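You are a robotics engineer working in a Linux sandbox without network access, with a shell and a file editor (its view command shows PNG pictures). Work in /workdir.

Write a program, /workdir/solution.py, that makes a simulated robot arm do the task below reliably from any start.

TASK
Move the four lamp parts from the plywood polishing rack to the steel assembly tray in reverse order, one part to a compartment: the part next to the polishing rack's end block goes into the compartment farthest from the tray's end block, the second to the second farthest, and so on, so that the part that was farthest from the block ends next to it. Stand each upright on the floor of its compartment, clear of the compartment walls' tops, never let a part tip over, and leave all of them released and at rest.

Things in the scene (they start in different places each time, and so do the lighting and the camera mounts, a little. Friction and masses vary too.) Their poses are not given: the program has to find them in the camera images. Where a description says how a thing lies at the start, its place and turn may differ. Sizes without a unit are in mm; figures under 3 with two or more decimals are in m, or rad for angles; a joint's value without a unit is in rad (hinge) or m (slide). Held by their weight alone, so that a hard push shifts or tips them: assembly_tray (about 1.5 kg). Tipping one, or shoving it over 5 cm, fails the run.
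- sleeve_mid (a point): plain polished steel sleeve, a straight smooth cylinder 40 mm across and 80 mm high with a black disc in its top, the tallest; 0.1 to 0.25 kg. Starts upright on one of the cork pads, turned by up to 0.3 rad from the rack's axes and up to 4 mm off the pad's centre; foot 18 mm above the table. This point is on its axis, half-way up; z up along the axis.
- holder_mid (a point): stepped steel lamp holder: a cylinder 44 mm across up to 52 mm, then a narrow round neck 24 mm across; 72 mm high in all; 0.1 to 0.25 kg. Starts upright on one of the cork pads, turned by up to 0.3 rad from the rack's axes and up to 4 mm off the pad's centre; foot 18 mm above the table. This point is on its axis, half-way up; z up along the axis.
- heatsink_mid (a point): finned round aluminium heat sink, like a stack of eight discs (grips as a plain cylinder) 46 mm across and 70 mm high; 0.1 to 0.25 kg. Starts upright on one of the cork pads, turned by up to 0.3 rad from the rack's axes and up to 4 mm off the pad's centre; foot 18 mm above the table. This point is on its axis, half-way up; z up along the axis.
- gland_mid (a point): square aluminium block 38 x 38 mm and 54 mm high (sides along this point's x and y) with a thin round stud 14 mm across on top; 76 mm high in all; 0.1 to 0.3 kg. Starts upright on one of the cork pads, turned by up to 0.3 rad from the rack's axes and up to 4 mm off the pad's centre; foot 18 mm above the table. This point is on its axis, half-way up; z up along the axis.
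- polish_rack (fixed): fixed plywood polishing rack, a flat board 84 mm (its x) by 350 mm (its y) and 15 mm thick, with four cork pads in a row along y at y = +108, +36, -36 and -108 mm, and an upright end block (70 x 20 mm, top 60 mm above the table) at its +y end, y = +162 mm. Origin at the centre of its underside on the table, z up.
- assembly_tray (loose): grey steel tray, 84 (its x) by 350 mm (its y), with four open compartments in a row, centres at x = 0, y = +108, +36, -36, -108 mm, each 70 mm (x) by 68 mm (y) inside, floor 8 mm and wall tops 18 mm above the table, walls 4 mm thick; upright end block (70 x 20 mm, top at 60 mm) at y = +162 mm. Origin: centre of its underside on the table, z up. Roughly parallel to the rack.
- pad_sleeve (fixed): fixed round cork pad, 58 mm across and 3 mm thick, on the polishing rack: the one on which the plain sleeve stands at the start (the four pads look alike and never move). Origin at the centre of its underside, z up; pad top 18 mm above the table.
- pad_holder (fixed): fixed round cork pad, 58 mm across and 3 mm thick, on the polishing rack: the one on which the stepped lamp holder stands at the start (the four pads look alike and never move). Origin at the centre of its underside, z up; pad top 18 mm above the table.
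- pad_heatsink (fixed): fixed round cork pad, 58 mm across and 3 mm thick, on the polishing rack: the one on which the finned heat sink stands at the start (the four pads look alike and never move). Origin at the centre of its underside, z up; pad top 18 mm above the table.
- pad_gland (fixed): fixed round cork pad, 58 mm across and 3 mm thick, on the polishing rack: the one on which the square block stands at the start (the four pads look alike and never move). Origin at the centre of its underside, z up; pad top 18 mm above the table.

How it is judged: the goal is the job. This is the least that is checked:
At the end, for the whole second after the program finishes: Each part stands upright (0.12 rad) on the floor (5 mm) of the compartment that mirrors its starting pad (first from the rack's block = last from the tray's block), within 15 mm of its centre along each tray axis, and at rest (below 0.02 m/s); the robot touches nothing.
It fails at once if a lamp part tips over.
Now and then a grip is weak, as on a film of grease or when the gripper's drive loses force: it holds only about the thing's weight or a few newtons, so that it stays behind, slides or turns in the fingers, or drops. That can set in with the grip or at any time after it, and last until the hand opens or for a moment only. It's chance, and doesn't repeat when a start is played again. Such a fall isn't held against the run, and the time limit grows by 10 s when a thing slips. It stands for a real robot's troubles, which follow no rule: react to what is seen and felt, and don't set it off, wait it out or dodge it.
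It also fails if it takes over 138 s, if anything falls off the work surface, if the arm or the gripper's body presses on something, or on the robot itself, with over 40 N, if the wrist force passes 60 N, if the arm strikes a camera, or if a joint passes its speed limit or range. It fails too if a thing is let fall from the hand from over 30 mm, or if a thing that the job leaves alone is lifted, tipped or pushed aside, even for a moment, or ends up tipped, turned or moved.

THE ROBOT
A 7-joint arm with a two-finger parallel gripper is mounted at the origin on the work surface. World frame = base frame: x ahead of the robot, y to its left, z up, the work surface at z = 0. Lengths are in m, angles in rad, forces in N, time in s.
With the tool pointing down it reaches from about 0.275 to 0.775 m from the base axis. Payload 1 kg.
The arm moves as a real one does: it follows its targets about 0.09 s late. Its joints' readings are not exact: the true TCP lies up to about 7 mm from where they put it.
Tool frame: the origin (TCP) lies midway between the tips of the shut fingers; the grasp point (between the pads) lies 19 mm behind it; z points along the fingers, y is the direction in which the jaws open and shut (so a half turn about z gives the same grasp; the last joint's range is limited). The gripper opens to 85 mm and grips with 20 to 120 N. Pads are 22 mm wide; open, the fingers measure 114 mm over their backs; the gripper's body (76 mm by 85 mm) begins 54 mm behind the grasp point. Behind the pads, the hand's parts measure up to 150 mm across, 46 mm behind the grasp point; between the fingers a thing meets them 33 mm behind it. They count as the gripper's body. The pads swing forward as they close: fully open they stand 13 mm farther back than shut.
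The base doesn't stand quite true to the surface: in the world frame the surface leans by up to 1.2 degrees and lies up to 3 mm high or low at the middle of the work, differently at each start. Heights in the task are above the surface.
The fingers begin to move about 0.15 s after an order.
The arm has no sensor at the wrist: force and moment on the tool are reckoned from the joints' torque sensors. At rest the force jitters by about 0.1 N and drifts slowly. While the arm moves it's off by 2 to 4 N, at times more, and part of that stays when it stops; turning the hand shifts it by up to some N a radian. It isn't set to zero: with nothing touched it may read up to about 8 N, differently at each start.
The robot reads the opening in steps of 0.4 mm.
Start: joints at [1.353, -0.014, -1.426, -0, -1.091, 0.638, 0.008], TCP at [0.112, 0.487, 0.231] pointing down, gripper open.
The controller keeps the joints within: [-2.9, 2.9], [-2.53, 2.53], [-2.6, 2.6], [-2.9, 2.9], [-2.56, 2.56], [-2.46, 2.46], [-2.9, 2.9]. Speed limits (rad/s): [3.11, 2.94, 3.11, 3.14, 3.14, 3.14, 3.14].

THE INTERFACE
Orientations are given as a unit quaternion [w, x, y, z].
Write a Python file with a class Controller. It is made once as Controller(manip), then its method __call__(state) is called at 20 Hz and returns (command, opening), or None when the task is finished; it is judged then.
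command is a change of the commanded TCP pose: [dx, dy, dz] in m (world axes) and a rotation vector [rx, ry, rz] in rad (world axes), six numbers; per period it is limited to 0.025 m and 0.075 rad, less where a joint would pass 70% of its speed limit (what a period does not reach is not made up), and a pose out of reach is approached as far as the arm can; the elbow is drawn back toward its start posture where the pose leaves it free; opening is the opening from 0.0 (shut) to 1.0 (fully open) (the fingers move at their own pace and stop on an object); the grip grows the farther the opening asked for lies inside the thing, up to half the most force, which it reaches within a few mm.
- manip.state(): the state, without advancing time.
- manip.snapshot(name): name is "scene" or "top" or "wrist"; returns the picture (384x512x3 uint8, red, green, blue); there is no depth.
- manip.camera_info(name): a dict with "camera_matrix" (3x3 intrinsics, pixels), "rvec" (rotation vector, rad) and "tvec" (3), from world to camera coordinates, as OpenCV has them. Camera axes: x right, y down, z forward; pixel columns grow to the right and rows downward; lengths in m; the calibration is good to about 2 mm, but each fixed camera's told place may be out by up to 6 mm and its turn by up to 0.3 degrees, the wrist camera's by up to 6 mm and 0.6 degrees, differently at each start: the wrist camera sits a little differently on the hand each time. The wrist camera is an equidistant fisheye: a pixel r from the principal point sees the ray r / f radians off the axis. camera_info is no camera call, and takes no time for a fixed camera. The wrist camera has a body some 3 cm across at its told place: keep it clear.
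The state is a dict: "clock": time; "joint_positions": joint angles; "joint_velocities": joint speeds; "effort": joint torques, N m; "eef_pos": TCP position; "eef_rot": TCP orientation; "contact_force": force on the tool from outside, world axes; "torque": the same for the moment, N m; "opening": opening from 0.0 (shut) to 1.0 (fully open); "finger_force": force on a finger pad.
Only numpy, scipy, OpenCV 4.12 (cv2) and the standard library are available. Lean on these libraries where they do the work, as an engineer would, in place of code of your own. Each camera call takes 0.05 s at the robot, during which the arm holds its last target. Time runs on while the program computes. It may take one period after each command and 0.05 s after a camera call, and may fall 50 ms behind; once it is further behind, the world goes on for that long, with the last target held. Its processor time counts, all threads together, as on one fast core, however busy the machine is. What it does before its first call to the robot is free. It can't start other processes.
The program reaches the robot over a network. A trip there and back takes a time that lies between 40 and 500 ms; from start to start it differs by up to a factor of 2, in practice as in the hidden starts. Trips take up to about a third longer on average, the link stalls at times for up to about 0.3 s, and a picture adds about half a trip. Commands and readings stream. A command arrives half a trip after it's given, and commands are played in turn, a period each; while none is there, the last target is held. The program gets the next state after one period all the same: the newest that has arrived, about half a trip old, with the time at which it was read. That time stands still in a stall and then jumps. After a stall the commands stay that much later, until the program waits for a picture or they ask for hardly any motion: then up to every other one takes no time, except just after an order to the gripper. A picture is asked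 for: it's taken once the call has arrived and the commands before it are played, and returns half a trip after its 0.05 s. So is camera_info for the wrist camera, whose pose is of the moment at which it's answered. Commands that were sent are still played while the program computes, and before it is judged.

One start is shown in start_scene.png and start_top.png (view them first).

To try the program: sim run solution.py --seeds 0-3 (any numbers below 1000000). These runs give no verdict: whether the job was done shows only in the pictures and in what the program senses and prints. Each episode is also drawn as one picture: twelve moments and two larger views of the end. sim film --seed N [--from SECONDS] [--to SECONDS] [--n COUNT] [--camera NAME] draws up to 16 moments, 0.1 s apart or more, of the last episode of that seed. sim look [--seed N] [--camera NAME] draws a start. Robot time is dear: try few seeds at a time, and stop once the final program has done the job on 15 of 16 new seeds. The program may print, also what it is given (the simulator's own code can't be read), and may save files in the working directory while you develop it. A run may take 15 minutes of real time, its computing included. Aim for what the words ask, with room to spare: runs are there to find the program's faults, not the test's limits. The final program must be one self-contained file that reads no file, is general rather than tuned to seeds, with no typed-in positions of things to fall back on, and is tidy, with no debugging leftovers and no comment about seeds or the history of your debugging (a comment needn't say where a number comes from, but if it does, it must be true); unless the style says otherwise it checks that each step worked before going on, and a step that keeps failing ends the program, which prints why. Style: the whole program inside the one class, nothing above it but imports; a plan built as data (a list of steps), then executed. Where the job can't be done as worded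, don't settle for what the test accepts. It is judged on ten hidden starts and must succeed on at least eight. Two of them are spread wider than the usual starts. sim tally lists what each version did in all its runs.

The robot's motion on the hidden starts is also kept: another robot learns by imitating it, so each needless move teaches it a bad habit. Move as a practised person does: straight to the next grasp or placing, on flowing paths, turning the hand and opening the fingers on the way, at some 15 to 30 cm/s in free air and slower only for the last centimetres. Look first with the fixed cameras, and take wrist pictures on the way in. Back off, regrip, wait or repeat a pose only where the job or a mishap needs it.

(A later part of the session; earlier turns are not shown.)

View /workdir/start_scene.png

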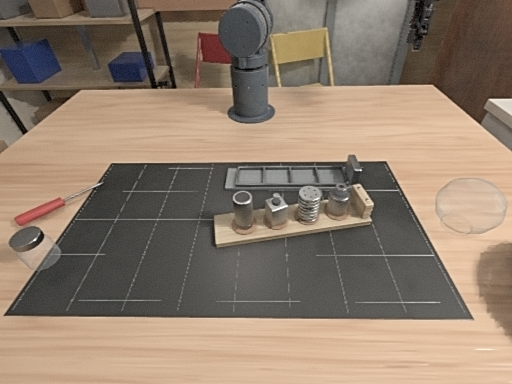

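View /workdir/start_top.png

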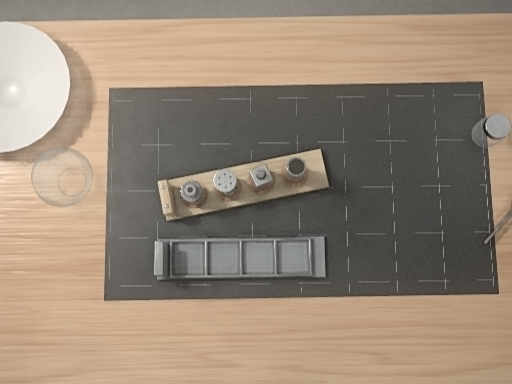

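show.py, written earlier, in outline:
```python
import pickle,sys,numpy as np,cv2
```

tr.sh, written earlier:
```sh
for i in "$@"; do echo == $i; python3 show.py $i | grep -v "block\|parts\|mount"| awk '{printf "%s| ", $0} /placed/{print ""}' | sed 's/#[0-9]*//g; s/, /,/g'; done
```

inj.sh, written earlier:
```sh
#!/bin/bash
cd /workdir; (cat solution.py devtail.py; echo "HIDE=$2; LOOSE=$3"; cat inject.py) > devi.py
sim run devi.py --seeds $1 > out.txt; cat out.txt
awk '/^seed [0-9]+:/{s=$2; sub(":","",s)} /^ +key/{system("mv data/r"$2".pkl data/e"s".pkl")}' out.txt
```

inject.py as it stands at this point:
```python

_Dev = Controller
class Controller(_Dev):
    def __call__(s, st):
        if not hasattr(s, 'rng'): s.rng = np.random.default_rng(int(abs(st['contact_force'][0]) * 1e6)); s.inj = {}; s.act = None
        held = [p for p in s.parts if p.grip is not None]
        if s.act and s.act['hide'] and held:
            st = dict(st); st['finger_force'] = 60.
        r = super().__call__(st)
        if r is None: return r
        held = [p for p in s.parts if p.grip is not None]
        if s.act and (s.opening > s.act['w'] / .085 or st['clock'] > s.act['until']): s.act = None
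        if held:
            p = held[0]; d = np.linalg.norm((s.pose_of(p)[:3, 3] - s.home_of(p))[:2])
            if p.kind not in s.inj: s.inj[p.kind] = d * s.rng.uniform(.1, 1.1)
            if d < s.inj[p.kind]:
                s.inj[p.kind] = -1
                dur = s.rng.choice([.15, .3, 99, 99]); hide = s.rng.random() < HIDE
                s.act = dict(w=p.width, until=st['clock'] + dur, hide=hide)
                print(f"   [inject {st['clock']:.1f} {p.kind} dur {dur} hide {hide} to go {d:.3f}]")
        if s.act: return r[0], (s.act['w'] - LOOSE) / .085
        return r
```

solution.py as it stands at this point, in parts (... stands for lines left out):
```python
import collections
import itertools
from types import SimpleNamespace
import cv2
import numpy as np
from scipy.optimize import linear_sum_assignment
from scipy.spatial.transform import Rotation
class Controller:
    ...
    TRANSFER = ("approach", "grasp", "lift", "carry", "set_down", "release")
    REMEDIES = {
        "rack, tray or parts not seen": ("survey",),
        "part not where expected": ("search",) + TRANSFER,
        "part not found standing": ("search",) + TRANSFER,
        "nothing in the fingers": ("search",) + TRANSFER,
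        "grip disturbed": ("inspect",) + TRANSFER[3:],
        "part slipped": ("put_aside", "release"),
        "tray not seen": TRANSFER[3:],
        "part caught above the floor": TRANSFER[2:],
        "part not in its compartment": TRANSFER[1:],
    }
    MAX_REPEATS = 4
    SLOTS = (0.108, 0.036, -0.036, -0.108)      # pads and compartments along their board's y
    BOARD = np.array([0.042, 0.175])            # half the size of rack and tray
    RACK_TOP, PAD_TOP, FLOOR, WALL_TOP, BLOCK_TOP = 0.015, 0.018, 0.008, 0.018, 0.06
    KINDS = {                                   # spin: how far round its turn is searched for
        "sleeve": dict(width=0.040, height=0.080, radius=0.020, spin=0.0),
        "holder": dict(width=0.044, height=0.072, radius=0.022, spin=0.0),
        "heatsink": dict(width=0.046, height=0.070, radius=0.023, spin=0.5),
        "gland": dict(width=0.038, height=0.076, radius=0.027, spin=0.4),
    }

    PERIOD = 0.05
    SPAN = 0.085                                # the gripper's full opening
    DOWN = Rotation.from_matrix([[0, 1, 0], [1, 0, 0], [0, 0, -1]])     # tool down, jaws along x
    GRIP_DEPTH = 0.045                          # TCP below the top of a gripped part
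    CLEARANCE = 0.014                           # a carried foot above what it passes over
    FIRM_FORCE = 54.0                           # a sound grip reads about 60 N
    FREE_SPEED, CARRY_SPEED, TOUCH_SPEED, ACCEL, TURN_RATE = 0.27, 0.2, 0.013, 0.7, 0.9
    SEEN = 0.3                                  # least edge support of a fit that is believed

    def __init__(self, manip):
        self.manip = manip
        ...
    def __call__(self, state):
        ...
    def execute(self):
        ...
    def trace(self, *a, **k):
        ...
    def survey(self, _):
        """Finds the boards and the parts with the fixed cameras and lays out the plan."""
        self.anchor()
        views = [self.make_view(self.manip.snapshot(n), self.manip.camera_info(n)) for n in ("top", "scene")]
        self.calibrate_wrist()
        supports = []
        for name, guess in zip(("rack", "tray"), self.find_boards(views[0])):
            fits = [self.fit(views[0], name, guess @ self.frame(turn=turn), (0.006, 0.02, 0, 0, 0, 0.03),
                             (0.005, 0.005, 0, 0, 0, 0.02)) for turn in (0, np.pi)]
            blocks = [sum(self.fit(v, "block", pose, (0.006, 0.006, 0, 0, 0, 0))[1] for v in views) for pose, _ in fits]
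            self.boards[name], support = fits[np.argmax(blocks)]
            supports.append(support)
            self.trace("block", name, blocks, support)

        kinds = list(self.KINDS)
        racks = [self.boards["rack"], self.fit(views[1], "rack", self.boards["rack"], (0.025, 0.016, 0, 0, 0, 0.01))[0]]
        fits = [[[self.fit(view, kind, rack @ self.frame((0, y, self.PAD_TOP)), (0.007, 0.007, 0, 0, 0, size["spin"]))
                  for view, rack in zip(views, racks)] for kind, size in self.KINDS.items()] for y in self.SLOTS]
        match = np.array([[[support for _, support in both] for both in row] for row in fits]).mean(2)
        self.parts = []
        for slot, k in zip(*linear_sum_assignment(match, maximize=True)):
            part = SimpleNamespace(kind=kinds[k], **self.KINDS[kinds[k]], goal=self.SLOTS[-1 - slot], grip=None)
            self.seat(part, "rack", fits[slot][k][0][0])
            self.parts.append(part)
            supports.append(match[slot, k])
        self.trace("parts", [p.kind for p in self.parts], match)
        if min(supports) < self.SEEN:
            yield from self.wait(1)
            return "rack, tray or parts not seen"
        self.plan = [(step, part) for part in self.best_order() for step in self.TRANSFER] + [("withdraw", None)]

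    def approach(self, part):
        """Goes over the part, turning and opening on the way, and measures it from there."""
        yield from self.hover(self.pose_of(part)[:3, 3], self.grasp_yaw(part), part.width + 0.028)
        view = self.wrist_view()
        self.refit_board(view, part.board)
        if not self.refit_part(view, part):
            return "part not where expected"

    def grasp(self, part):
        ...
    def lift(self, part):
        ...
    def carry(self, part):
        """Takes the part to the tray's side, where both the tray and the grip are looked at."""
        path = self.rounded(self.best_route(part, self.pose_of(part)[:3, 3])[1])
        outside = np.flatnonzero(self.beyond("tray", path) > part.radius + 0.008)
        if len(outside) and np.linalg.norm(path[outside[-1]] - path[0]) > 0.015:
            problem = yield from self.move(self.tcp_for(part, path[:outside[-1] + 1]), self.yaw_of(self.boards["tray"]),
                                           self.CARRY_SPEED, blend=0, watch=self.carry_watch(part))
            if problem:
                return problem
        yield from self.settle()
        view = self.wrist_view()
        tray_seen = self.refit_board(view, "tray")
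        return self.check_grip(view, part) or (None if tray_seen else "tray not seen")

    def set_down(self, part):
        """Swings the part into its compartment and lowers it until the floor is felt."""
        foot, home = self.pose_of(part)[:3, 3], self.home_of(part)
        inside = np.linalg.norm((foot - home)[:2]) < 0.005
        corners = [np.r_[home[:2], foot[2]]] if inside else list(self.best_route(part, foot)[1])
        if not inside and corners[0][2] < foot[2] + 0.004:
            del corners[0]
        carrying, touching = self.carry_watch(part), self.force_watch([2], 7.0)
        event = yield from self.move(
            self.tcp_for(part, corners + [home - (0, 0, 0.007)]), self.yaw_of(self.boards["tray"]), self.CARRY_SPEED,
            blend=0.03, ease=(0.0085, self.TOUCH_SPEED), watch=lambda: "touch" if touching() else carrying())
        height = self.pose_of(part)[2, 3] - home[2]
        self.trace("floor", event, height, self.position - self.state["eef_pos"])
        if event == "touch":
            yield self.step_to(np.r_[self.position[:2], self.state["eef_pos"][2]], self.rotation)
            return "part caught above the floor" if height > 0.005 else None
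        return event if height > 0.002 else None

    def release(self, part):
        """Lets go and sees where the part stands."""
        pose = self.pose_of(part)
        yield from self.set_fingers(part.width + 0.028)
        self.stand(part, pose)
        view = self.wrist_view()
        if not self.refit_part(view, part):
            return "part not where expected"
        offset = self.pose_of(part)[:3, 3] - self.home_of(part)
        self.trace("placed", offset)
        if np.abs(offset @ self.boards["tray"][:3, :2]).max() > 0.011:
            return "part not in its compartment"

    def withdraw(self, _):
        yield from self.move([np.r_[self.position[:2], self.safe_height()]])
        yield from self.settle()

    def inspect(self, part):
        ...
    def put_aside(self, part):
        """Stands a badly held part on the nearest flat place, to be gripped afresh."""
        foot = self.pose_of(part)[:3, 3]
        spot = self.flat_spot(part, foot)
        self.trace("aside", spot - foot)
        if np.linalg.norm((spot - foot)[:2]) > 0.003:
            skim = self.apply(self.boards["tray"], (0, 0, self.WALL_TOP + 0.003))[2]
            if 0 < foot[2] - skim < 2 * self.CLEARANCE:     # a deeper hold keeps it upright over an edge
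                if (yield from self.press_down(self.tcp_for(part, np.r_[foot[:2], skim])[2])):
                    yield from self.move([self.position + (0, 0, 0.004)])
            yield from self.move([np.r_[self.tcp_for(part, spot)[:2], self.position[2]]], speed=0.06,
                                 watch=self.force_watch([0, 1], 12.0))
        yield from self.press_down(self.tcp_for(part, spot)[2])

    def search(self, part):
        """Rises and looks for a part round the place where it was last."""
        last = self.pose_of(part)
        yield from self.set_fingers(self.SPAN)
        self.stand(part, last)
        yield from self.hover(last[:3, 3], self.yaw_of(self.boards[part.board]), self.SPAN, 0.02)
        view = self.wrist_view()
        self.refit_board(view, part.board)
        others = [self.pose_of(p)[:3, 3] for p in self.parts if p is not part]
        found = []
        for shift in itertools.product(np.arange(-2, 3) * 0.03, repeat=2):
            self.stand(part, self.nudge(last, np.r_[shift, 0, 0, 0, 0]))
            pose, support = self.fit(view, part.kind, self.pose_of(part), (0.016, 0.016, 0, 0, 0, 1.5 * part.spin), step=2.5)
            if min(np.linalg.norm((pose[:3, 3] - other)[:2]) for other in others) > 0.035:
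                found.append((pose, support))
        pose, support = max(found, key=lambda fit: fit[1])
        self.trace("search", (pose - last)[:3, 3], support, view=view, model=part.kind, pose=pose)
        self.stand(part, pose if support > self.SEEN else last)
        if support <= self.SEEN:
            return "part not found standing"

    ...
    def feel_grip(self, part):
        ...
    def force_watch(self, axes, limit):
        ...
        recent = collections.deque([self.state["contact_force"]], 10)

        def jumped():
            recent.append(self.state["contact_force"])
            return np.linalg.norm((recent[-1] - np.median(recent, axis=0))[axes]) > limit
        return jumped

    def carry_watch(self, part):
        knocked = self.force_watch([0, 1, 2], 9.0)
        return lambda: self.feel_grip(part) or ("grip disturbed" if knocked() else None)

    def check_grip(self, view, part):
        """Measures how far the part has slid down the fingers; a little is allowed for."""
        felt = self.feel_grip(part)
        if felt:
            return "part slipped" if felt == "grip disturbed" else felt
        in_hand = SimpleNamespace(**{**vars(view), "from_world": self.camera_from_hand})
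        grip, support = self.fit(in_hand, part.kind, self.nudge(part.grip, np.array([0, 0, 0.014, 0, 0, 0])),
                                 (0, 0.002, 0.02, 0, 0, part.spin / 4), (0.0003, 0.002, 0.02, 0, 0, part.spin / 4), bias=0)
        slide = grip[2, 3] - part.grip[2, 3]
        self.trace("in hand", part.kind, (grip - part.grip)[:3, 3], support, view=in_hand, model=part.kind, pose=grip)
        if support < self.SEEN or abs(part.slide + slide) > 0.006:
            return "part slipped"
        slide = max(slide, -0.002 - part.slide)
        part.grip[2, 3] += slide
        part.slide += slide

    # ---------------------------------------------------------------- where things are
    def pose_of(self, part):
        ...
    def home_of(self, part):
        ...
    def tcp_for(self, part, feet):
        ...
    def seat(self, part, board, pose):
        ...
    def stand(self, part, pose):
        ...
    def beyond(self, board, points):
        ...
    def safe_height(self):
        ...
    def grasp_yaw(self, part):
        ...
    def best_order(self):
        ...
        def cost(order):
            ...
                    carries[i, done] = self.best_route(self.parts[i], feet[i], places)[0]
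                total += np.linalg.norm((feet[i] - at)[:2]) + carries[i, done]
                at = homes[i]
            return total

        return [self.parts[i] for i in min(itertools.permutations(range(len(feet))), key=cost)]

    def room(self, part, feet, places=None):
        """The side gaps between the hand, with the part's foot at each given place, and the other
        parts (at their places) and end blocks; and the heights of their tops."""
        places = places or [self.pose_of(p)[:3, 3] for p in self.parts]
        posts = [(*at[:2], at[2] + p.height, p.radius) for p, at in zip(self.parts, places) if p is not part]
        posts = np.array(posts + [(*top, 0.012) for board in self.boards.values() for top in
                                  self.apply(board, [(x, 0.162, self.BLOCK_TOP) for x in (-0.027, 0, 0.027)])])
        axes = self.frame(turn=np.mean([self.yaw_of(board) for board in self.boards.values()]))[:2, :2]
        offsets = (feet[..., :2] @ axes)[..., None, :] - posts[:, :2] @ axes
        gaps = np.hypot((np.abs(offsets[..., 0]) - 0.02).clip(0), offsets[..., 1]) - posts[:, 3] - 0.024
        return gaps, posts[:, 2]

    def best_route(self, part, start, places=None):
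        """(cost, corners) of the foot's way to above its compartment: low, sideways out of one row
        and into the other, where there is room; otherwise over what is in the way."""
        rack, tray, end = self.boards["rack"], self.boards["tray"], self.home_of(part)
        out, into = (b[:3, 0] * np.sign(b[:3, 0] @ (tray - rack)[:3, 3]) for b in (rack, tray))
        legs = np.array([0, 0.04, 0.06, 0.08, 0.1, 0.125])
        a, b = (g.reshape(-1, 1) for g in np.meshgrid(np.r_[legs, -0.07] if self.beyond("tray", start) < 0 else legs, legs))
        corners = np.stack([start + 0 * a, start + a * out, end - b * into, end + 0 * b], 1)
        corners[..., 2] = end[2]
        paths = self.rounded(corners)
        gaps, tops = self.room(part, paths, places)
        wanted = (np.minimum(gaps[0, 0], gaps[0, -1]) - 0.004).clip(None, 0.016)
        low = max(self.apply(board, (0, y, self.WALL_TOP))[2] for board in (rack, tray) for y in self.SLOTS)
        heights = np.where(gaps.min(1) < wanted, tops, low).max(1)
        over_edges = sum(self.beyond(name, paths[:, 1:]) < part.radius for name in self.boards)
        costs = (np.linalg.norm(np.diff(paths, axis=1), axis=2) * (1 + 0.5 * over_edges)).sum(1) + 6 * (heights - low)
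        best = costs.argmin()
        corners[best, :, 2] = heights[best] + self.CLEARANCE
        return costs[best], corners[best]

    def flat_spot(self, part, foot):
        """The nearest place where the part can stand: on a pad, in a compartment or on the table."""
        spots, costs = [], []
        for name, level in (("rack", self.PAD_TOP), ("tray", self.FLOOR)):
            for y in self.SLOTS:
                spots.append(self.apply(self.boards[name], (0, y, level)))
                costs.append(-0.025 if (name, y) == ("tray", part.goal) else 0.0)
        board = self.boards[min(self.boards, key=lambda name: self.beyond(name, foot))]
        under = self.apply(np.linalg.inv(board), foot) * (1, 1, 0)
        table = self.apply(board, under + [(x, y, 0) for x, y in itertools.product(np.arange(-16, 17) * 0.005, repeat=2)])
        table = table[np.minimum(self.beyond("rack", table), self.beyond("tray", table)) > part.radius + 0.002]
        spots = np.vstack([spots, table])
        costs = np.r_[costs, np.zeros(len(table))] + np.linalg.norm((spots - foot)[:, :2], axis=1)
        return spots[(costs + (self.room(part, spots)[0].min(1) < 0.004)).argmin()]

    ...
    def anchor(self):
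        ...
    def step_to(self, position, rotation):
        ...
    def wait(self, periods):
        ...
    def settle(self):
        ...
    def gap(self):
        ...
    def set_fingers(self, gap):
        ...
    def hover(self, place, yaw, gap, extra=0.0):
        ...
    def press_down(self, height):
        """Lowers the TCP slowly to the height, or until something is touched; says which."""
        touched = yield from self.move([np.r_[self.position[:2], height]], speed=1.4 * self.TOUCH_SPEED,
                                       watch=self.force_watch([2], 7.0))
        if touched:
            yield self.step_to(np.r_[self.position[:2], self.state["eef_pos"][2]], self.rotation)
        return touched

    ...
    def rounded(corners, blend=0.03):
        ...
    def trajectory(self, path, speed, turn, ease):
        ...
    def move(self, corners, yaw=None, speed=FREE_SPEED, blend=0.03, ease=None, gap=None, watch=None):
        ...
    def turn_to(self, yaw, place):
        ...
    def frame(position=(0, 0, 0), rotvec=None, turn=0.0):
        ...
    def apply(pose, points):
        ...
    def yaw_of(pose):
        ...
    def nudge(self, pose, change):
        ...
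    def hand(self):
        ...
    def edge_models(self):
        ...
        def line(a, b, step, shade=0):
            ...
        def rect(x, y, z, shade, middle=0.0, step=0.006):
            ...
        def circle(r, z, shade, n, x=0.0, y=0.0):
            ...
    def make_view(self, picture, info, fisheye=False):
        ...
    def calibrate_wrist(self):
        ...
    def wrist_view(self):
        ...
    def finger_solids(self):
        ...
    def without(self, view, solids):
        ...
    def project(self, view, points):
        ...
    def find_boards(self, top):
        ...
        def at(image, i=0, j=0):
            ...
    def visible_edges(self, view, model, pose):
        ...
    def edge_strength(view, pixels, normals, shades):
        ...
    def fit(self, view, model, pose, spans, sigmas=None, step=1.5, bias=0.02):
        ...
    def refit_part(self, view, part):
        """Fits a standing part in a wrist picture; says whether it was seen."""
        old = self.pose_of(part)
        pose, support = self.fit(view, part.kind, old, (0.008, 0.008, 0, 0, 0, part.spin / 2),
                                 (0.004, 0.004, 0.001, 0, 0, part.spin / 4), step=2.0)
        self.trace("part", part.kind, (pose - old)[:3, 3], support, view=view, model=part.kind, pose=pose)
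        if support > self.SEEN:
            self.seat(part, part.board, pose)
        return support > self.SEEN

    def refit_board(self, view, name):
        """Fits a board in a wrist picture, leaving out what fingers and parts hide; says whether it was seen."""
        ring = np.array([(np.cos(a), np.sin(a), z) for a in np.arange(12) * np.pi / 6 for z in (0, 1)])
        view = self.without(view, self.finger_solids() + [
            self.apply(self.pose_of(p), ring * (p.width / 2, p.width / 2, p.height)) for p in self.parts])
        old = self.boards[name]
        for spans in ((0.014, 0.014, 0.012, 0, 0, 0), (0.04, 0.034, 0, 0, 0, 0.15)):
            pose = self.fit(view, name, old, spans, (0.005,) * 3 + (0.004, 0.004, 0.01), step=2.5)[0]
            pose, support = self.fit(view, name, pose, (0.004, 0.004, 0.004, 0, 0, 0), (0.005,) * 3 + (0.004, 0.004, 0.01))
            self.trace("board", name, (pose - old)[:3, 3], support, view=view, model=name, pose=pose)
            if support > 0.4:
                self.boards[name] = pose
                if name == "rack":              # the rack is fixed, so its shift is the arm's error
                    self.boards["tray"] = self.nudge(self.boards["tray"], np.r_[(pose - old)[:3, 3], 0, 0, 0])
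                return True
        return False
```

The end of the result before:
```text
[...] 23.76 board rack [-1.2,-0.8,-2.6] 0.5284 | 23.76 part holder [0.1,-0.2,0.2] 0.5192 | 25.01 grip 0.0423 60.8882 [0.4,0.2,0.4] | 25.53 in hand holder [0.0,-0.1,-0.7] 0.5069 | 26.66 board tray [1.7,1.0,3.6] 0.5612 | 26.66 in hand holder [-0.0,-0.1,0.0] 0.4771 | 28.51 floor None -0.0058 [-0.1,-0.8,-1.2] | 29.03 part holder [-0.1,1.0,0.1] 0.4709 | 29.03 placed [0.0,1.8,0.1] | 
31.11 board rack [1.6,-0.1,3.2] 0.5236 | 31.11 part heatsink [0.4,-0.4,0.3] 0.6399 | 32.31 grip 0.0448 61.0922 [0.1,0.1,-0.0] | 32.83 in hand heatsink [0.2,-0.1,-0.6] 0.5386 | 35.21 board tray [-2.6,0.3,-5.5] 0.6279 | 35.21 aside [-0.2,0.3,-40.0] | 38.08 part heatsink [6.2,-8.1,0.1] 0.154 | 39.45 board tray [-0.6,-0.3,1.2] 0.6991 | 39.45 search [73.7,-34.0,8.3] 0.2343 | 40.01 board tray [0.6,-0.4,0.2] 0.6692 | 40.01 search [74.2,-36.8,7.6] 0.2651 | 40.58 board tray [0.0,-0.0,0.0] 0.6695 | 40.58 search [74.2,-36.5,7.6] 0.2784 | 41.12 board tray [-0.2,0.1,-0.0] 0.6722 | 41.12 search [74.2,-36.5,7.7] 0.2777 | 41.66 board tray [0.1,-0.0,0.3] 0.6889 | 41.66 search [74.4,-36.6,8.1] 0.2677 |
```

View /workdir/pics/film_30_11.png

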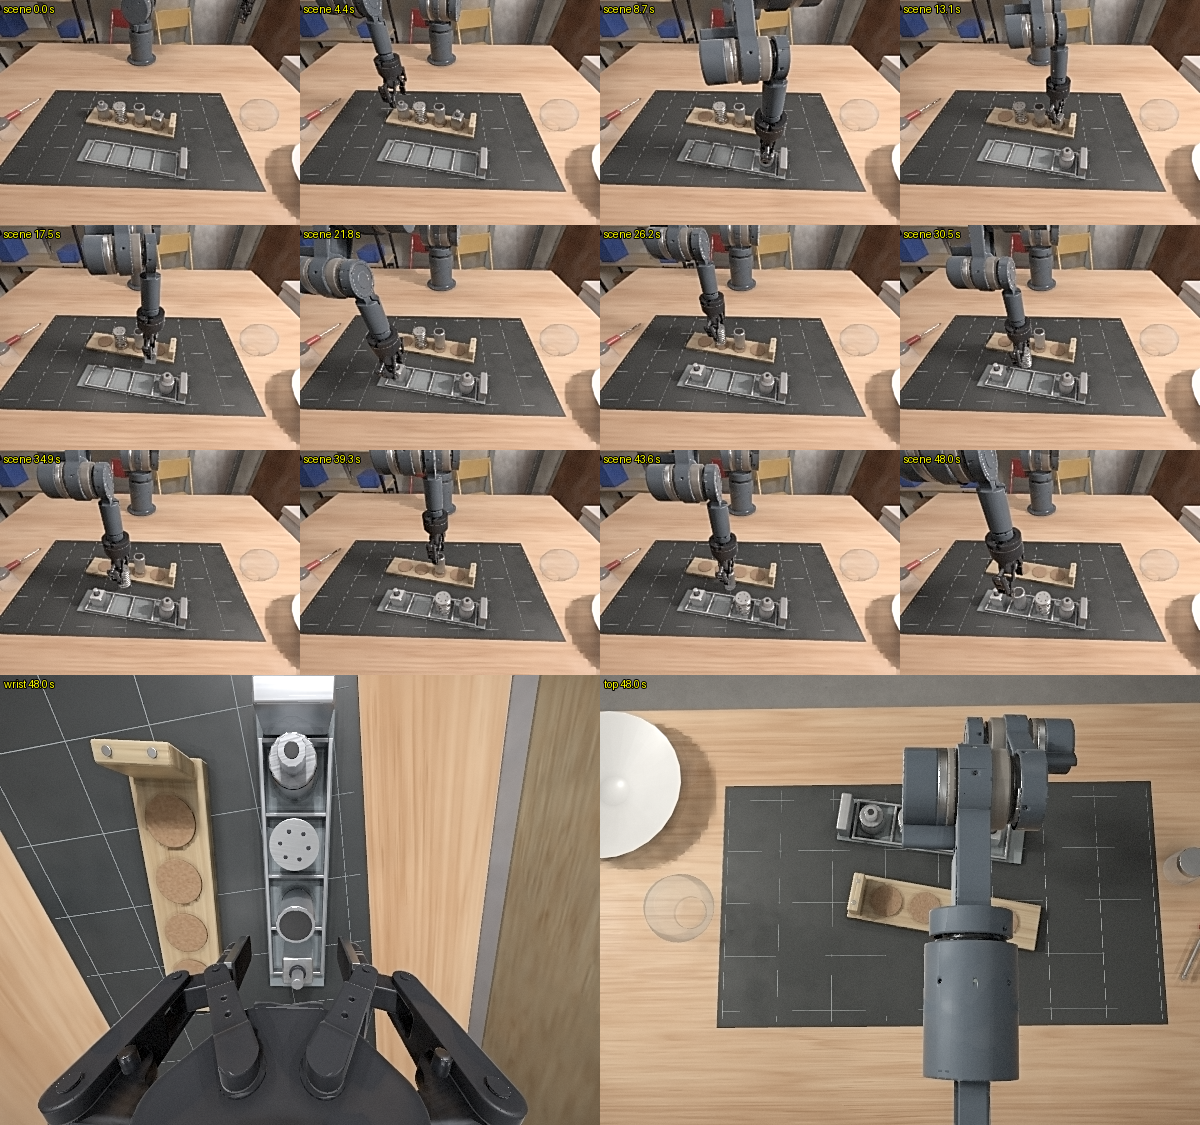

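```bash
cd /workdir; python3 show.py 14 l 6.5 7.2;python3 show.py 14 l 17.85 18.6; python3 show.py 13 p 5 6 7; cp m1.png m2.png; python3 - <<'E'
from show import *
D=load(15);a=[D['pics'][i][1][...,::-1] for i in (-7,-1)];D=load(13)
cv2.imwrite('m1.png',np.hstack(a+[D['pics'][-1][1][...,::-1]]))
E
```

View /workdir/m1.png

```text
6.52 set_down  [476.   48.4  50.2] [14.4 16.8 -0.9] [ 2.7  0.7 -2.4] 34.0 44.8 ff 60.0 cpu 0.000
6.57 set_down  [473.   40.5  50.2] [11.7 21.8 -0.7] [ 2.3  1.2 -2.3] 34.0 44.8 ff 60.0 cpu 0.000
6.62 set_down  [470.6  31.2  50.2] [ 9.7 26.9 -0.4] [ 2.5  2.3 -1.9] 34.0 44.8 ff 60.0 cpu 0.000
6.67 set_down  [468.3  21.7  50.2] [ 8.5 30.7 -0. ] [ 2.1  3.9 -0.8] 34.0 45.1 ff 60.0 cpu 0.000
6.72 inspect   [468.3  21.7  50.2] [ 5.7 23.4  0.3] [ 1.3  3.6 -1.2] 34.0 45.8 ff 0.1 cpu 0.000
6.77 inspect   [468.3  21.7  50.2] [ 3.4 14.8  0.6] [0.2 5.3 0.1] 34.0 45.8 ff 1.0 cpu 0.000
6.82 inspect   [468.3  21.7  50.2] [1.3 5.8 0.7] [ 1.4  1.  -1.9] 34.0 45.8 ff 0.5 cpu 0.000
6.87 put_aside [468.3  21.7  50. ] [-0.1  0.1  1. ] [0.  1.3 6.3] 34.0 45.5 ff 13.3 cpu 0.012
7.03 put_aside [468.3  21.7  49.6] [ 0.1 -1.5  1.8] [ 0.7  1.2 -2.3] 34.0 44.4 ff 61.2 cpu 0.000
7.08 put_aside [468.3  21.7  49. ] [ 0.1 -1.3  2.4] [ 0.7  1.  -2.5] 34.0 44.4 ff 61.2 cpu 0.000
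7.13 put_aside [468.3  21.7  48.2] [ 0.1 -0.9  3.2] [ 0.4  0.6 -2.3] 34.0 44.4 ff 61.2 cpu 0.000
7.18 put_aside [468.3  21.7  47.3] [ 0.1 -0.6  4.1] [ 0.7  0.4 -2.4] 34.0 44.4 ff 61.2 cpu 0.000
17.89 set_down  [457.8  21.1  50.6] [30.4 -3.9  0.5] [ 1.9  1.5 -3.4] 32.0 42.3 ff 61.0 cpu 0.000
17.94 set_down  [452.1  21.8  48.4] [26.2 -3.4  3. ] [ 1.2  0.2 -2.7] 32.0 42.3 ff 60.0 cpu 0.000
17.99 set_down  [448.1  22.3  45.3] [20.8 -2.7  6.2] [ 1.2  1.5 -2.2] 32.0 42.3 ff 60.0 cpu 0.000
18.04 set_down  [445.9  22.6  41.5] [14.8 -1.9  9.5] [ 1.4  0.4 -3.1] 32.0 42.3 ff 60.0 cpu 0.000
18.09 set_down  [445.2  22.7  38. ] [ 9.1 -1.1 11.7] [ 2.8 -0.2 -2.5] 32.0 42.6 ff 60.0 cpu 0.000
18.14 inspect   [445.2  22.7  38. ] [ 4.4 -0.4  9.5] [ 2.5  0.  -1.5] 32.0 43.7 ff 0.4 cpu 0.000
18.19 inspect   [445.2  22.7  38. ] [ 1.4 -0.   6.4] [ 2.3 -0.  -0.4] 32.0 43.7 ff 0.1 cpu 0.000
18.24 put_aside [445.2  22.7  37.8] [-0.9  0.1  3.3] [ 1.7  0.  -1.3] 32.0 43.7 ff 0.8 cpu 0.011
18.40 put_aside [445.2  22.7  37.4] [-1.4  0.1  2.8] [-3.9 -0.3 27.8] 32.0 41.6 ff 56.9 cpu 0.000
18.45 put_aside [445.2  22.7  36.7] [-1.4  0.1  3.5] [-3.8 -0.3 27.8] 32.0 41.6 ff 56.9 cpu 0.000
18.50 put_aside [445.2  22.7  35.8] [-1.4  0.1  4.4] [-3.8 -0.3 27.9] 32.0 41.6 ff 56.9 cpu 0.000
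18.55 put_aside [445.2  22.7  34.9] [-1.4  0.1  5.3] [-3.9 -0.4 27.9] 32.0 41.6 ff 56.9 cpu 0.000
18.60 put_aside [445.2  22.7  34.1] [-1.3  0.1  6.1] [-3.3 -0.3 26.7] 32.0 41.6 ff 57.0 cpu 0.000
```

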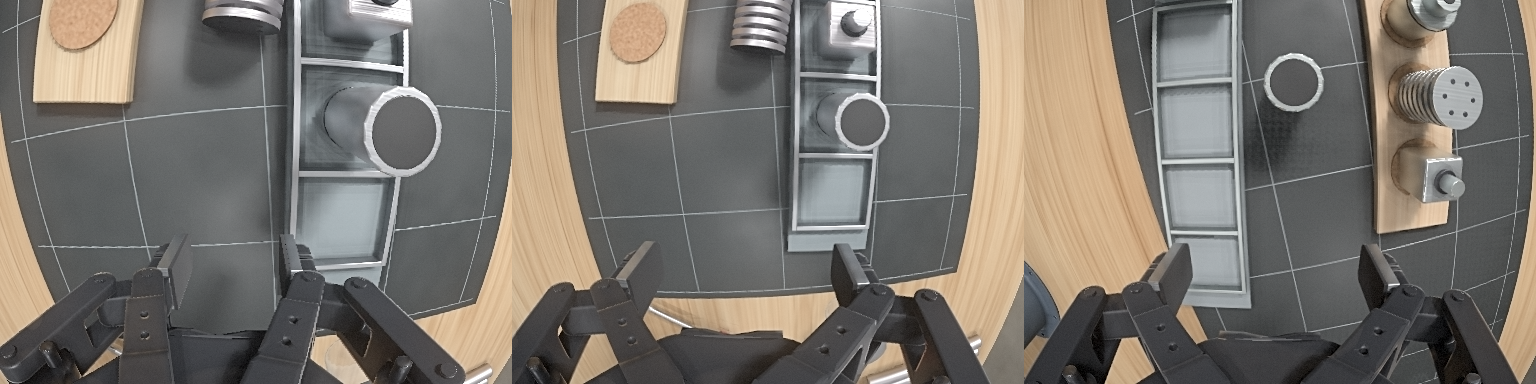

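```bash
cd /workdir; python3 show.py 14 l 18.6 19.3; python3 - <<'E'
from show import *
for l in load(14)['log']:
    if np.linalg.norm(l[0]['contact_force'])>30: print(round(l[0]['clock'],2),l[3],l[0]['contact_force'],(l[0]['eef_pos']-l[1])*1e3,l[0]['eef_pos']*1e3)
E
```

```text
18.60 put_aside [445.2  22.7  34.1] [-1.3  0.1  6.1] [-3.3 -0.3 26.7] 32.0 41.6 ff 57.0 cpu 0.000
18.65 put_aside [445.2  22.7  33.2] [-0.8  0.1  7. ] [-3.6 -0.4 27.7] 32.0 41.6 ff 57.4 cpu 0.000
18.70 put_aside [445.2  22.7  40.1] [-0.5  0.2  0. ] [-6.4 -0.6 41. ] 32.0 41.6 ff 58.6 cpu 0.001
18.75 release   [445.2  22.7  40.1] [-0.4  0.2 -0.1] [-8.6 -0.5 51.7] 72.0 41.6 ff 59.6 cpu 0.000
18.80 release   [445.2  22.7  40.1] [-0.3  0.2 -0.1] [-9.  -0.6 52.9] 72.0 41.6 ff 59.9 cpu 0.000
18.85 release   [445.2  22.7  40.1] [-0.   0.2  0.1] [-3.  -0.4 22.9] 72.0 41.6 ff 57.4 cpu 0.000
18.90 release   [445.2  22.7  40.1] [0.  0.2 0.1] [-1.9 -0.4 18.9] 72.0 41.6 ff 58.1 cpu 0.000
18.95 release   [445.2  22.7  40.1] [0.1 0.2 0.1] [ 2.8 -0.6  4. ] 72.0 42.3 ff 39.1 cpu 0.000
19.00 release   [445.2  22.7  40.1] [0.1 0.2 0.1] [ 2.3 -0.3  0.3] 72.0 48.7 ff 0.0 cpu 0.000
19.05 release   [445.2  22.7  40.1] [0.  0.2 0. ] [ 2.3 -0.3 -0.1] 72.0 55.8 ff 0.0 cpu 0.000
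19.10 release   [445.2  22.7  40.1] [0.  0.2 0. ] [ 2.2 -0.4 -0.4] 72.0 63.2 ff 0.0 cpu 0.000
19.15 approach  [445.2  22.7  40.7] [ 0.   0.2 -0.6] [ 2.1 -0.5 -0.4] 72.0 70.4 ff 0.0 cpu 0.013
9.28 release [-3.   0.8 32. ] [ 0.2  0.5 -0.1] [445.1  21.9  41.2]
9.33 release [-3.7  0.6 32.1] [ 0.2  0.5 -0.1] [445.1  21.9  41.2]
9.38 release [-3.6  0.7 32. ] [ 0.2  0.5 -0.1] [445.1  21.9  41.2]
9.43 release [-3.6  0.7 32.1] [ 0.2  0.5 -0.1] [445.1  21.9  41.2]
18.7 put_aside [-6.4 -0.6 41. ] [-0.5  0.2  0. ] [444.8  22.9  40.1]
18.75 release [-8.6 -0.5 51.7] [-0.4  0.2 -0.1] [444.9  22.9  40.1]
18.8 release [-9.  -0.6 52.9] [-0.3  0.2 -0.1] [445.   22.9  40.1]
27.48 grasp [-4.2 -0.2 34.2] [-0.6  0.2 -0.2] [559.1  76.7  41.7]
```

```bash
cd /workdir; python3 - <<'E'
from show import *
import itertools
for s,a,b in ((11,12.85,15.2),(11,31.1,33),(15,4.9,6.6)):
    print(s,[ (round(l[0]['finger_force']),round(l[0]['opening']*85,1)) for l in load(s)['log'] if a<l[0]['clock']<b][:26])
for s in (0,1,2,3,4,5,7,8,9,10):
    o=[]
    for k,g in itertools.groupby(load(s)['log'],key=lambda l:l[3]):
        g=list(g)
        if k in('carry','set_down'):
            g=[l for l in g if l[0]['contact_force'][2]-g[0][0]['contact_force'][2]<7]
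            f=np.array([l[0]['finger_force'] for l in g]);F=np.array([l[0]['contact_force'] for l in g])
            j=max(np.linalg.norm(F[i]-np.median(F[max(0,i-9):i+1],0)) for i in range(len(F)))
            o.append(f"{np.abs(f-f[0]).max():.1f}/{np.ptp([l[0]['opening'] for l in g])*85:.1f}/{j:.1f}")
    print(s,*o)
E
```

```text
11 [(63, 37.0), (63, 37.0), (63, 37.0), (61, 37.0), (61, 37.0), (23, 37.3), (20, 37.3), (18, 37.3), (15, 37.3), (14, 37.3), (20, 37.3), (20, 37.3), (20, 37.3), (20, 37.3), (20, 37.3), (20, 37.3), (20, 37.3), (20, 37.3), (20, 37.3), (20, 37.3), (20, 37.3), (20, 37.3), (20, 37.3), (21, 37.3), (22, 37.3), (23, 37.3)]
11 [(62, 44.8), (62, 44.8), (62, 44.8), (62, 44.8), (14, 45.5), (10, 45.5), (9, 45.5), (9, 45.5), (9, 45.5), (8, 45.5), (8, 45.5), (8, 45.5), (8, 45.5), (8, 45.5), (8, 45.5), (8, 45.5), (8, 45.5), (8, 45.5), (9, 45.5), (9, 45.5), (9, 45.5), (9, 45.5), (10, 45.5), (10, 45.5), (10, 45.5), (10, 45.5)]
15 [(59, 37.3), (59, 37.3), (59, 37.3), (59, 37.3), (59, 37.0), (59, 37.0), (59, 37.0), (71, 36.6), (68, 36.6), (68, 36.6), (68, 36.6), (68, 36.6), (68, 36.6), (68, 36.6), (68, 36.6), (68, 36.6), (68, 36.6), (68, 36.6), (68, 36.6), (68, 36.6), (68, 36.6), (68, 36.6), (68, 36.6), (68, 36.6), (68, 36.6), (70, 36.6)]
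0 0.0/0.0/3.9 0.0/0.0/2.4 0.0/0.0/3.1 0.0/0.0/3.2 0.0/0.0/4.0 0.0/0.0/2.8 0.4/0.0/3.6 0.0/0.0/2.3
1 0.0/0.0/3.7 0.0/0.0/1.6 0.0/0.0/4.4 0.1/0.0/2.3 0.0/0.0/3.8 0.0/0.0/1.7 0.0/0.0/3.1 0.0/0.0/1.7
2 0.0/0.0/2.5 0.0/0.0/2.1 0.0/0.0/3.0 0.0/0.0/2.1 0.0/0.0/3.1 0.0/0.0/2.9 0.0/0.0/3.1 0.0/0.0/2.8
3 0.1/0.0/3.3 0.0/0.0/2.0 0.0/0.0/2.8 0.0/0.0/2.3 0.0/0.0/3.2 0.0/0.0/1.9 0.1/0.0/3.5 0.1/0.0/3.6
4 0.0/0.0/4.5 0.0/0.0/4.7 0.0/0.0/3.7 0.0/0.0/2.2 0.0/0.0/3.3 0.0/0.0/1.4 0.0/0.0/3.6 0.0/0.0/2.1
5 0.0/0.0/2.8 0.0/0.0/2.1 0.0/0.0/4.3 0.2/0.0/2.0 0.0/0.0/3.4 0.0/0.0/1.6 0.0/0.0/2.8 0.0/0.0/2.8
7 0.0/0.0/2.6 0.0/0.0/2.6 0.0/0.0/2.7 0.0/0.0/3.0 0.0/0.0/2.8 0.0/0.0/1.7 48.8/1.4/3.0 0.0/0.0/2.3
8 0.1/0.0/3.0 0.0/0.0/3.8 0.0/0.0/3.7 0.0/0.0/2.5 0.1/0.0/3.0 0.0/0.0/2.6 0.0/0.0/3.2 0.0/0.0/2.1
9 0.1/0.0/2.9 0.0/0.0/2.1 0.0/0.0/3.1 0.0/0.0/2.2 0.0/0.0/2.8 0.0/0.0/2.4 0.0/0.0/3.6 0.0/0.0/3.4
10 0.0/0.0/2.1 0.0/0.0/2.6 0.0/0.0/2.1 0.0/0.0/2.6 0.0/0.0/2.9 0.0/0.0/1.8 0.0/0.0/2.4 0.5/0.0/3.9
```

```bash
cd /workdir; python3 - <<'E'
s=open('solution.py').read()
def rep(a,b):
    global s
    assert s.count(a)==1,a
    s=s.replace(a,b)
rep('''    def carry_watch(self, part):
        knocked = self.force_watch([0, 1, 2], 9.0)
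        return lambda: self.feel_grip(part) or ("grip disturbed" if knocked() else None)
''','''    def touch_watch(self):
        """A test for the held part pressing on something below it."""
        jumped = self.force_watch([2], 7.0)
        return lambda: jumped() or self.state["contact_force"][2] - self.free_force > 12.0

    def carry_watch(self, part):
        """A test for a knock, or for any change in the grip, which is very steady while it holds."""
        knocked, steady = self.force_watch([0, 1, 2], 9.0), self.state["finger_force"]

        def watch():
            disturbed = knocked() or abs(self.state["finger_force"] - steady) > 1.5
            return self.feel_grip(part) or ("grip disturbed" if disturbed else None)
        return watch
''')
rep("self.carry_watch(part), self.force_watch([2], 7.0)","self.carry_watch(part), self.touch_watch()")
rep("                                       watch=self.force_watch([2], 7.0))","                                       watch=self.touch_watch())")
rep('''        yield from self.settle()

    def press_down''','''        yield from self.settle()
        self.free_force = self.state["contact_force"][2]

    def press_down''')
rep('''            if 0 < foot[2] - skim < 2 * self.CLEARANCE:     # a deeper hold keeps it upright over an edge
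                if (yield from self.press_down(self.tcp_for(part, np.r_[foot[:2], skim])[2])):
''','''            if foot[2] - skim < 2 * self.CLEARANCE:         # a deeper hold keeps it upright over an edge
                if (yield from self.press_down(self.position[2] - max(foot[2] - skim, 0))):
''')
rep('''        """Rises and looks for a part round the place where it was last."""''','''        """Rises and looks round the place where the part was missed; if it is not there, the next
        search is farther back towards where it was last seen."""''')
rep('''        self.stand(part, pose if support > self.SEEN else last)
        if support <= self.SEEN:
            return "part not found standing"
''','''        if support < self.SEEN + 0.04:          # the best of many places has to match better
            back = part.last_seen - last[:3, 3]
            self.stand(part, self.nudge(last, np.r_[back * min(1, 0.1 / (np.linalg.norm(back) + 1e-9)), 0, 0, 0]))
            return "part not found standing"
        self.stand(part, pose)
''')
rep("np.arange(-2, 3) * 0.03","np.arange(-3, 4) * 0.028")
rep("(0.016, 0.016, 0, 0, 0, 1.5 * part.spin), step=2.5)","(0.014, 0.014, 0, 0, 0, 1.5 * part.spin), step=2.5)")
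rep('''        part.slide += slide
''','''        part.slide += slide
        part.last_seen = self.pose_of(part)[:3, 3]
''')
rep('''            self.seat(part, part.board, pose)
''','''            self.seat(part, part.board, pose)
            part.last_seen = pose[:3, 3]
''')
rep('''            self.parts.append(part)
''','''            part.last_seen = self.pose_of(part)[:3, 3]
            self.parts.append(part)
''')
open('solution.py','w').write(s)
E
cat > off4.py <<'E'
from show import *
from solution import Controller
from types import SimpleNamespace as NS
c=Controller(None);R=[]
for s in range(8,16):
    D=load(s)
    for t,e in D['tr']:
        if e and e['model'] in('rack','tray'):
            v=c.make_view(D['pics'][e['pic']][1],D['infos']['wrist'],True);v.from_world=e['T'];v.hidden=np.unpackbits(e['hidden']).reshape(384,512)
            n=len(c.visible_edges(v,e['model'],e['pose'])[0])
            w=max(c.fit(v,e['model'],c.nudge(e['pose'],np.array(d)),(.008,.008,.008,0,0,0),(.005,)*3+(.004,.004,.01),step=2.5)[1] for d in ((.025,0,0,0,0,0),(-.025,0,0,0,0,0)))
            R.append((float(t.split()[-1]),e['model'],n,round(w,2),s,e['pic'],D['pics'][e['pic']][1],e))
R.sort(key=lambda r:r[0])
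for r in R[:8]:print(r[:6])
for m in('rack','tray'):print(m,min(r[2] for r in R if r[1]==m),len(c.models[m]),max(r[3] for r in R if r[1]==m))
T=[]
for r in R[:6]:
    im=cv2.resize(r[6][:340,60:460,::-1],None,fx=1.5,fy=1.5)
    for u in r[7]['uv']: cv2.circle(im,tuple(np.int32(((u-(60,0)+.5)*1.5-.5)*4)),3,(0,0,255),-1,cv2.LINE_AA,2)
    T.append(im)
cv2.imwrite('m1.png',np.vstack([np.hstack(T[:3]),np.hstack(T[3:])]))
E
OPENBLAS_NUM_THREADS=1 python3 off4.py
```

View /workdir/m1.png

```text
(0.4347, 'tray', 166, np.float64(0.22), 8, 9)
(0.4617, 'tray', 203, np.float64(0.23), 14, 5)
(0.4719, 'tray', 203, np.float64(0.26), 14, 21)
(0.4806, 'rack', 193, np.float64(0.17), 14, 23)
(0.4882, 'tray', 220, np.float64(0.21), 14, 18)
(0.4904, 'tray', 237, np.float64(0.21), 9, 9)
(0.4941, 'tray', 187, np.float64(0.25), 10, 5)
(0.4979, 'rack', 249, np.float64(0.15), 8, 15)
rack 134 332 0.22
tray 166 496 0.33
```

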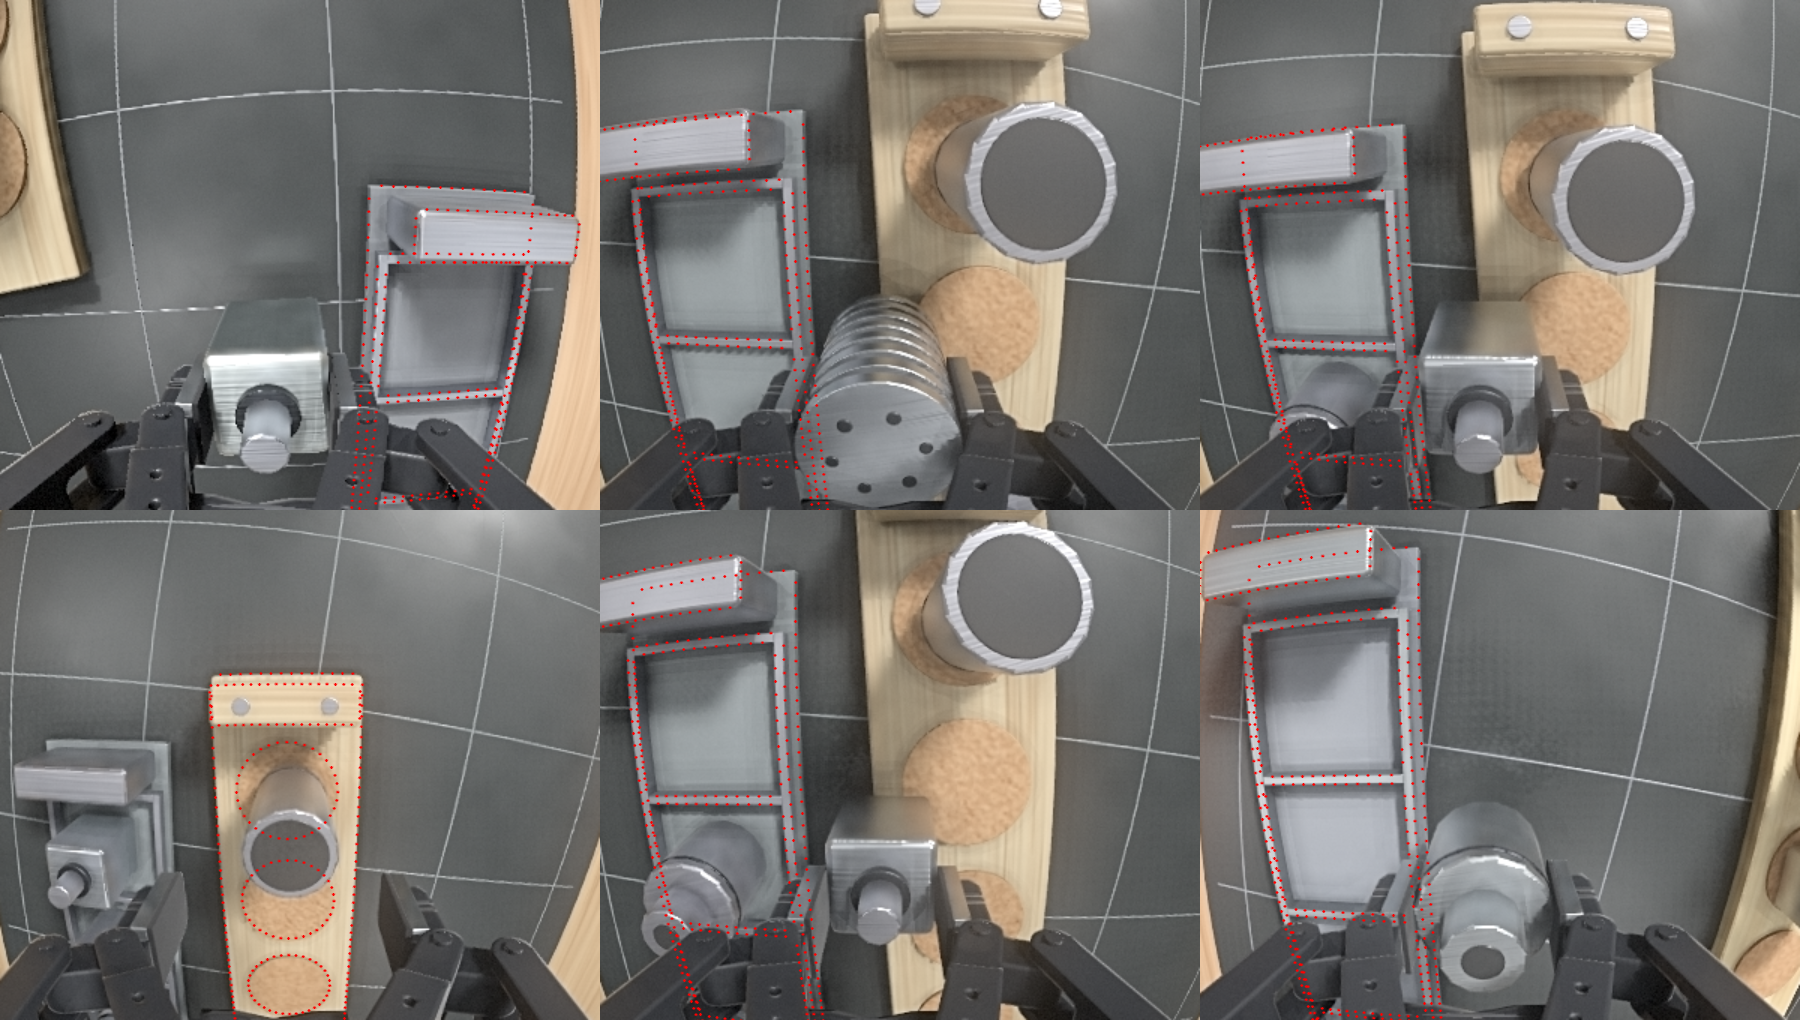

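```bash
cd /workdir; python3 - <<'E'
s=open('solution.py').read()
def rep(a,b,n=1):
    global s
    assert s.count(a)==n,a
    s=s.replace(a,b)
rep('''    def room(self, part, feet, places=None):
        """The side gaps between the hand, with the part's foot at each given place, and the other
        parts (at their places) and end blocks; and the heights of their tops."""''','''    def room(self, part, feet, reach, places=None):
        """The side gaps between the hand, which reaches so far along its jaws to either side of each
        given foot, and the other parts (at their places) and end blocks; and the heights of their tops."""''')
rep("(np.abs(offsets[..., 0]) - 0.02).clip(0)","(np.abs(offsets[..., 0]) - reach + 0.024).clip(0)")
rep("self.room(part, paths, places)","self.room(part, paths, 0.044, places)")
rep("self.room(part, spots)[0]","self.room(part, spots, 0.07)[0]")
rep("part.width + 0.028","part.width + self.FINGER_ROOM",2)
rep('''    CLEARANCE = 0.014 ''','''    FINGER_ROOM = 0.026                         # how much wider than a part the fingers open
    CLEARANCE = 0.014 ''')
rep('''"""Fits a board in a wrist picture, leaving out what fingers and parts hide; says whether it was seen."""''','''"""Fits a board in a wrist picture, leaving out what fingers and parts hide, and searching
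        wider if the tray has been shoved. Returns False if the board should show but does not."""''')
rep('''        for spans in ((0.014, 0.014, 0.012, 0, 0, 0), (0.04, 0.034, 0, 0, 0, 0.15)):
            pose = self.fit(view, name, old, spans, (0.005,) * 3 + (0.004, 0.004, 0.01), step=2.5)[0]
            pose, support = self.fit(view, name, pose, (0.004, 0.004, 0.004, 0, 0, 0), (0.005,) * 3 + (0.004, 0.004, 0.01))
''','''        if len(self.visible_edges(view, name, old)[0]) < 70:
            return True
        sigmas = (0.005, 0.005, 0.005, 0.004, 0.004, 0.01)
        for spans in [(0.014, 0.014, 0.016, 0, 0, 0)] + [(0.04, 0.034, 0, 0, 0, 0.15)] * (name == "tray"):
            pose = self.fit(view, name, old, spans, sigmas, step=2.5)[0]
            pose, support = self.fit(view, name, pose, (0.004, 0.004, 0.004, 0, 0, 0), sigmas)
''')
rep("if support > 0.4:","if support > self.SEEN + 0.06:")
open('solution.py','w').write(s)
E
sed -i "s/        if s.act and s.act\['hide'\] and held:/        if s.act and s.act['hide']: s.hid = (st['clock'] + .4, s.hid[1] if getattr(s,'hid',(0,))[0] > st['clock'] else st['finger_force'])\n        if getattr(s,'hid',(0,))[0] > st['clock'] and held:/; s/st\['finger_force'\] = 60./st['finger_force'] = s.hid[1]/" inject.py; ./inj.sh 13 1 0.0002; ./inj.sh 15-17 0.4 0.0002; bash tr.sh 13 15 | grep -o "[0-9.]* search [^|]*"
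```

```text
seed 13: ran (47.02 s, 0.38 s of it while the program computed)
  peaks (forces smoothed over 0.04 s; joint_speed as a share of its limit): {'wrist_N': 30.75, 'joint_speed': 0.28}
  printed:
    key 92521
       [inject 6.2 sleeve dur 99.0 hide True to go 0.263]
    7.2 s, carry sleeve: part slipped
    9.5 s, release sleeve: part not where expected
       [inject 21.6 gland dur 0.15 hide True to go 0.147]
    22.1 s, set_down gland: grip disturbed
    28.7 s, carry heatsink: grip disturbed
       [inject 30.3 heatsink dur 0.3 hide True to go 0.065]
    30.8 s, set_down heatsink: part caught above the floor
    31.2 s, lift heatsink: part slipped
       [inject 37.2 holder dur 99.0 hide True to go 0.191]
    38.0 s, carry holder: part slipped
    41.4 s, release holder: part not in its compartment
    all four parts stand in their compartments
seed 13 drawn, picture: /workdir/pics/film_34_13.png
1 run
seed 15: ran (51.97 s, 2.73 s of it while the program computed)
  peaks (forces smoothed over 0.04 s; joint_speed as a share of its limit): {'wrist_N': 27.98, 'joint_speed': 0.27}
  printed:
    key 64120
       [inject 6.3 gland dur 99.0 hide False to go 0.091]
    6.5 s, set_down gland: grip disturbed
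    6.7 s, inspect gland: part slipped
    9.3 s, release gland: part not in its compartment
       [inject 17.4 sleeve dur 0.15 hide False to go 0.182]
    17.6 s, carry sleeve: grip disturbed
    17.9 s, inspect sleeve: part slipped
    20.6 s, release sleeve: part not in its compartment
       [inject 30.1 holder dur 99.0 hide False to go 0.046]
    30.4 s, set_down holder: grip disturbed
    30.6 s, inspect holder: part slipped
    35.9 s, carry heatsink: grip disturbed
       [inject 36.7 heatsink dur 99.0 hide True to go 0.365]
    38.6 s, carry heatsink: part slipped
    41.5 s, release heatsink: part not where expected
    42.9 s, search heatsink: part not found standing
    45.5 s, approach heatsink: part not where expected
    46.5 s, search heatsink: part not found standing
    47.9 s, search heatsink: part not found standing
    49.3 s, search heatsink: part not found standing
    giving up, search heatsink keeps failing: part not found standing
seed 16: ran (36.67 s, 0.24 s of it while the program computed)
  peaks (forces smoothed over 0.04 s; joint_speed as a share of its limit): {'wrist_N': 20.77, 'joint_speed': 0.28}
  printed:
    key 2153
       [inject 7.8 heatsink dur 99.0 hide True to go 0.034]
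       [inject 14.2 holder dur 0.15 hide True to go 0.061]
       [inject 20.1 gland dur 99.0 hide True to go 0.123]
    20.6 s, carry gland: part slipped
    23.8 s, release gland: part not in its compartment
       [inject 32.0 sleeve dur 0.15 hide True to go 0.117]
    all four parts stand in their compartments
seed 17: ran (43.01 s, 0.24 s of it while the program computed)
  peaks (forces smoothed over 0.04 s; joint_speed as a share of its limit): {'wrist_N': 27.65, 'joint_speed': 0.25}
  printed:
    key 59573
    4.7 s, lift sleeve: grip disturbed
    5.1 s, inspect sleeve: part slipped
    6.5 s, release sleeve: part not in its compartment
       [inject 8.7 sleeve dur 99.0 hide True to go 0.161]
    9.4 s, carry sleeve: part slipped
    12.0 s, release sleeve: part not in its compartment
       [inject 20.1 gland dur 0.15 hide False to go 0.283]
    20.3 s, carry gland: grip disturbed
       [inject 28.2 holder dur 0.3 hide False to go 0.154]
    28.4 s, carry holder: grip disturbed
    28.7 s, inspect holder: part slipped
    30.4 s, release holder: part not in its compartment
       [inject 39.7 heatsink dur 0.15 hide False to go 0.034]
    40.0 s, set_down heatsink: grip disturbed
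    40.2 s, inspect heatsink: part slipped
    all four parts stand in their compartments
seed 15 drawn, picture: /workdir/pics/film_37_15.png
seed 16 drawn, picture: /workdir/pics/film_37_16.png
seed 17 drawn, picture: /workdir/pics/film_37_17.png
3 run
10.83 search [28.6,85.4,-0.5] 0.7704 
42.87 search [73.8,-35.8,8.6] 0.284 
44.25 search [12.6,57.5,-3.4] 0.3461 
46.46 search [44.0,-91.1,9.6] 0.2665 
47.93 search [28.1,-84.5,6.7] 0.3128 
49.30 search [96.0,-91.1,-14.6] 0.222 
50.22 search [72.2,-70.0,-13.7] 0.2458
```

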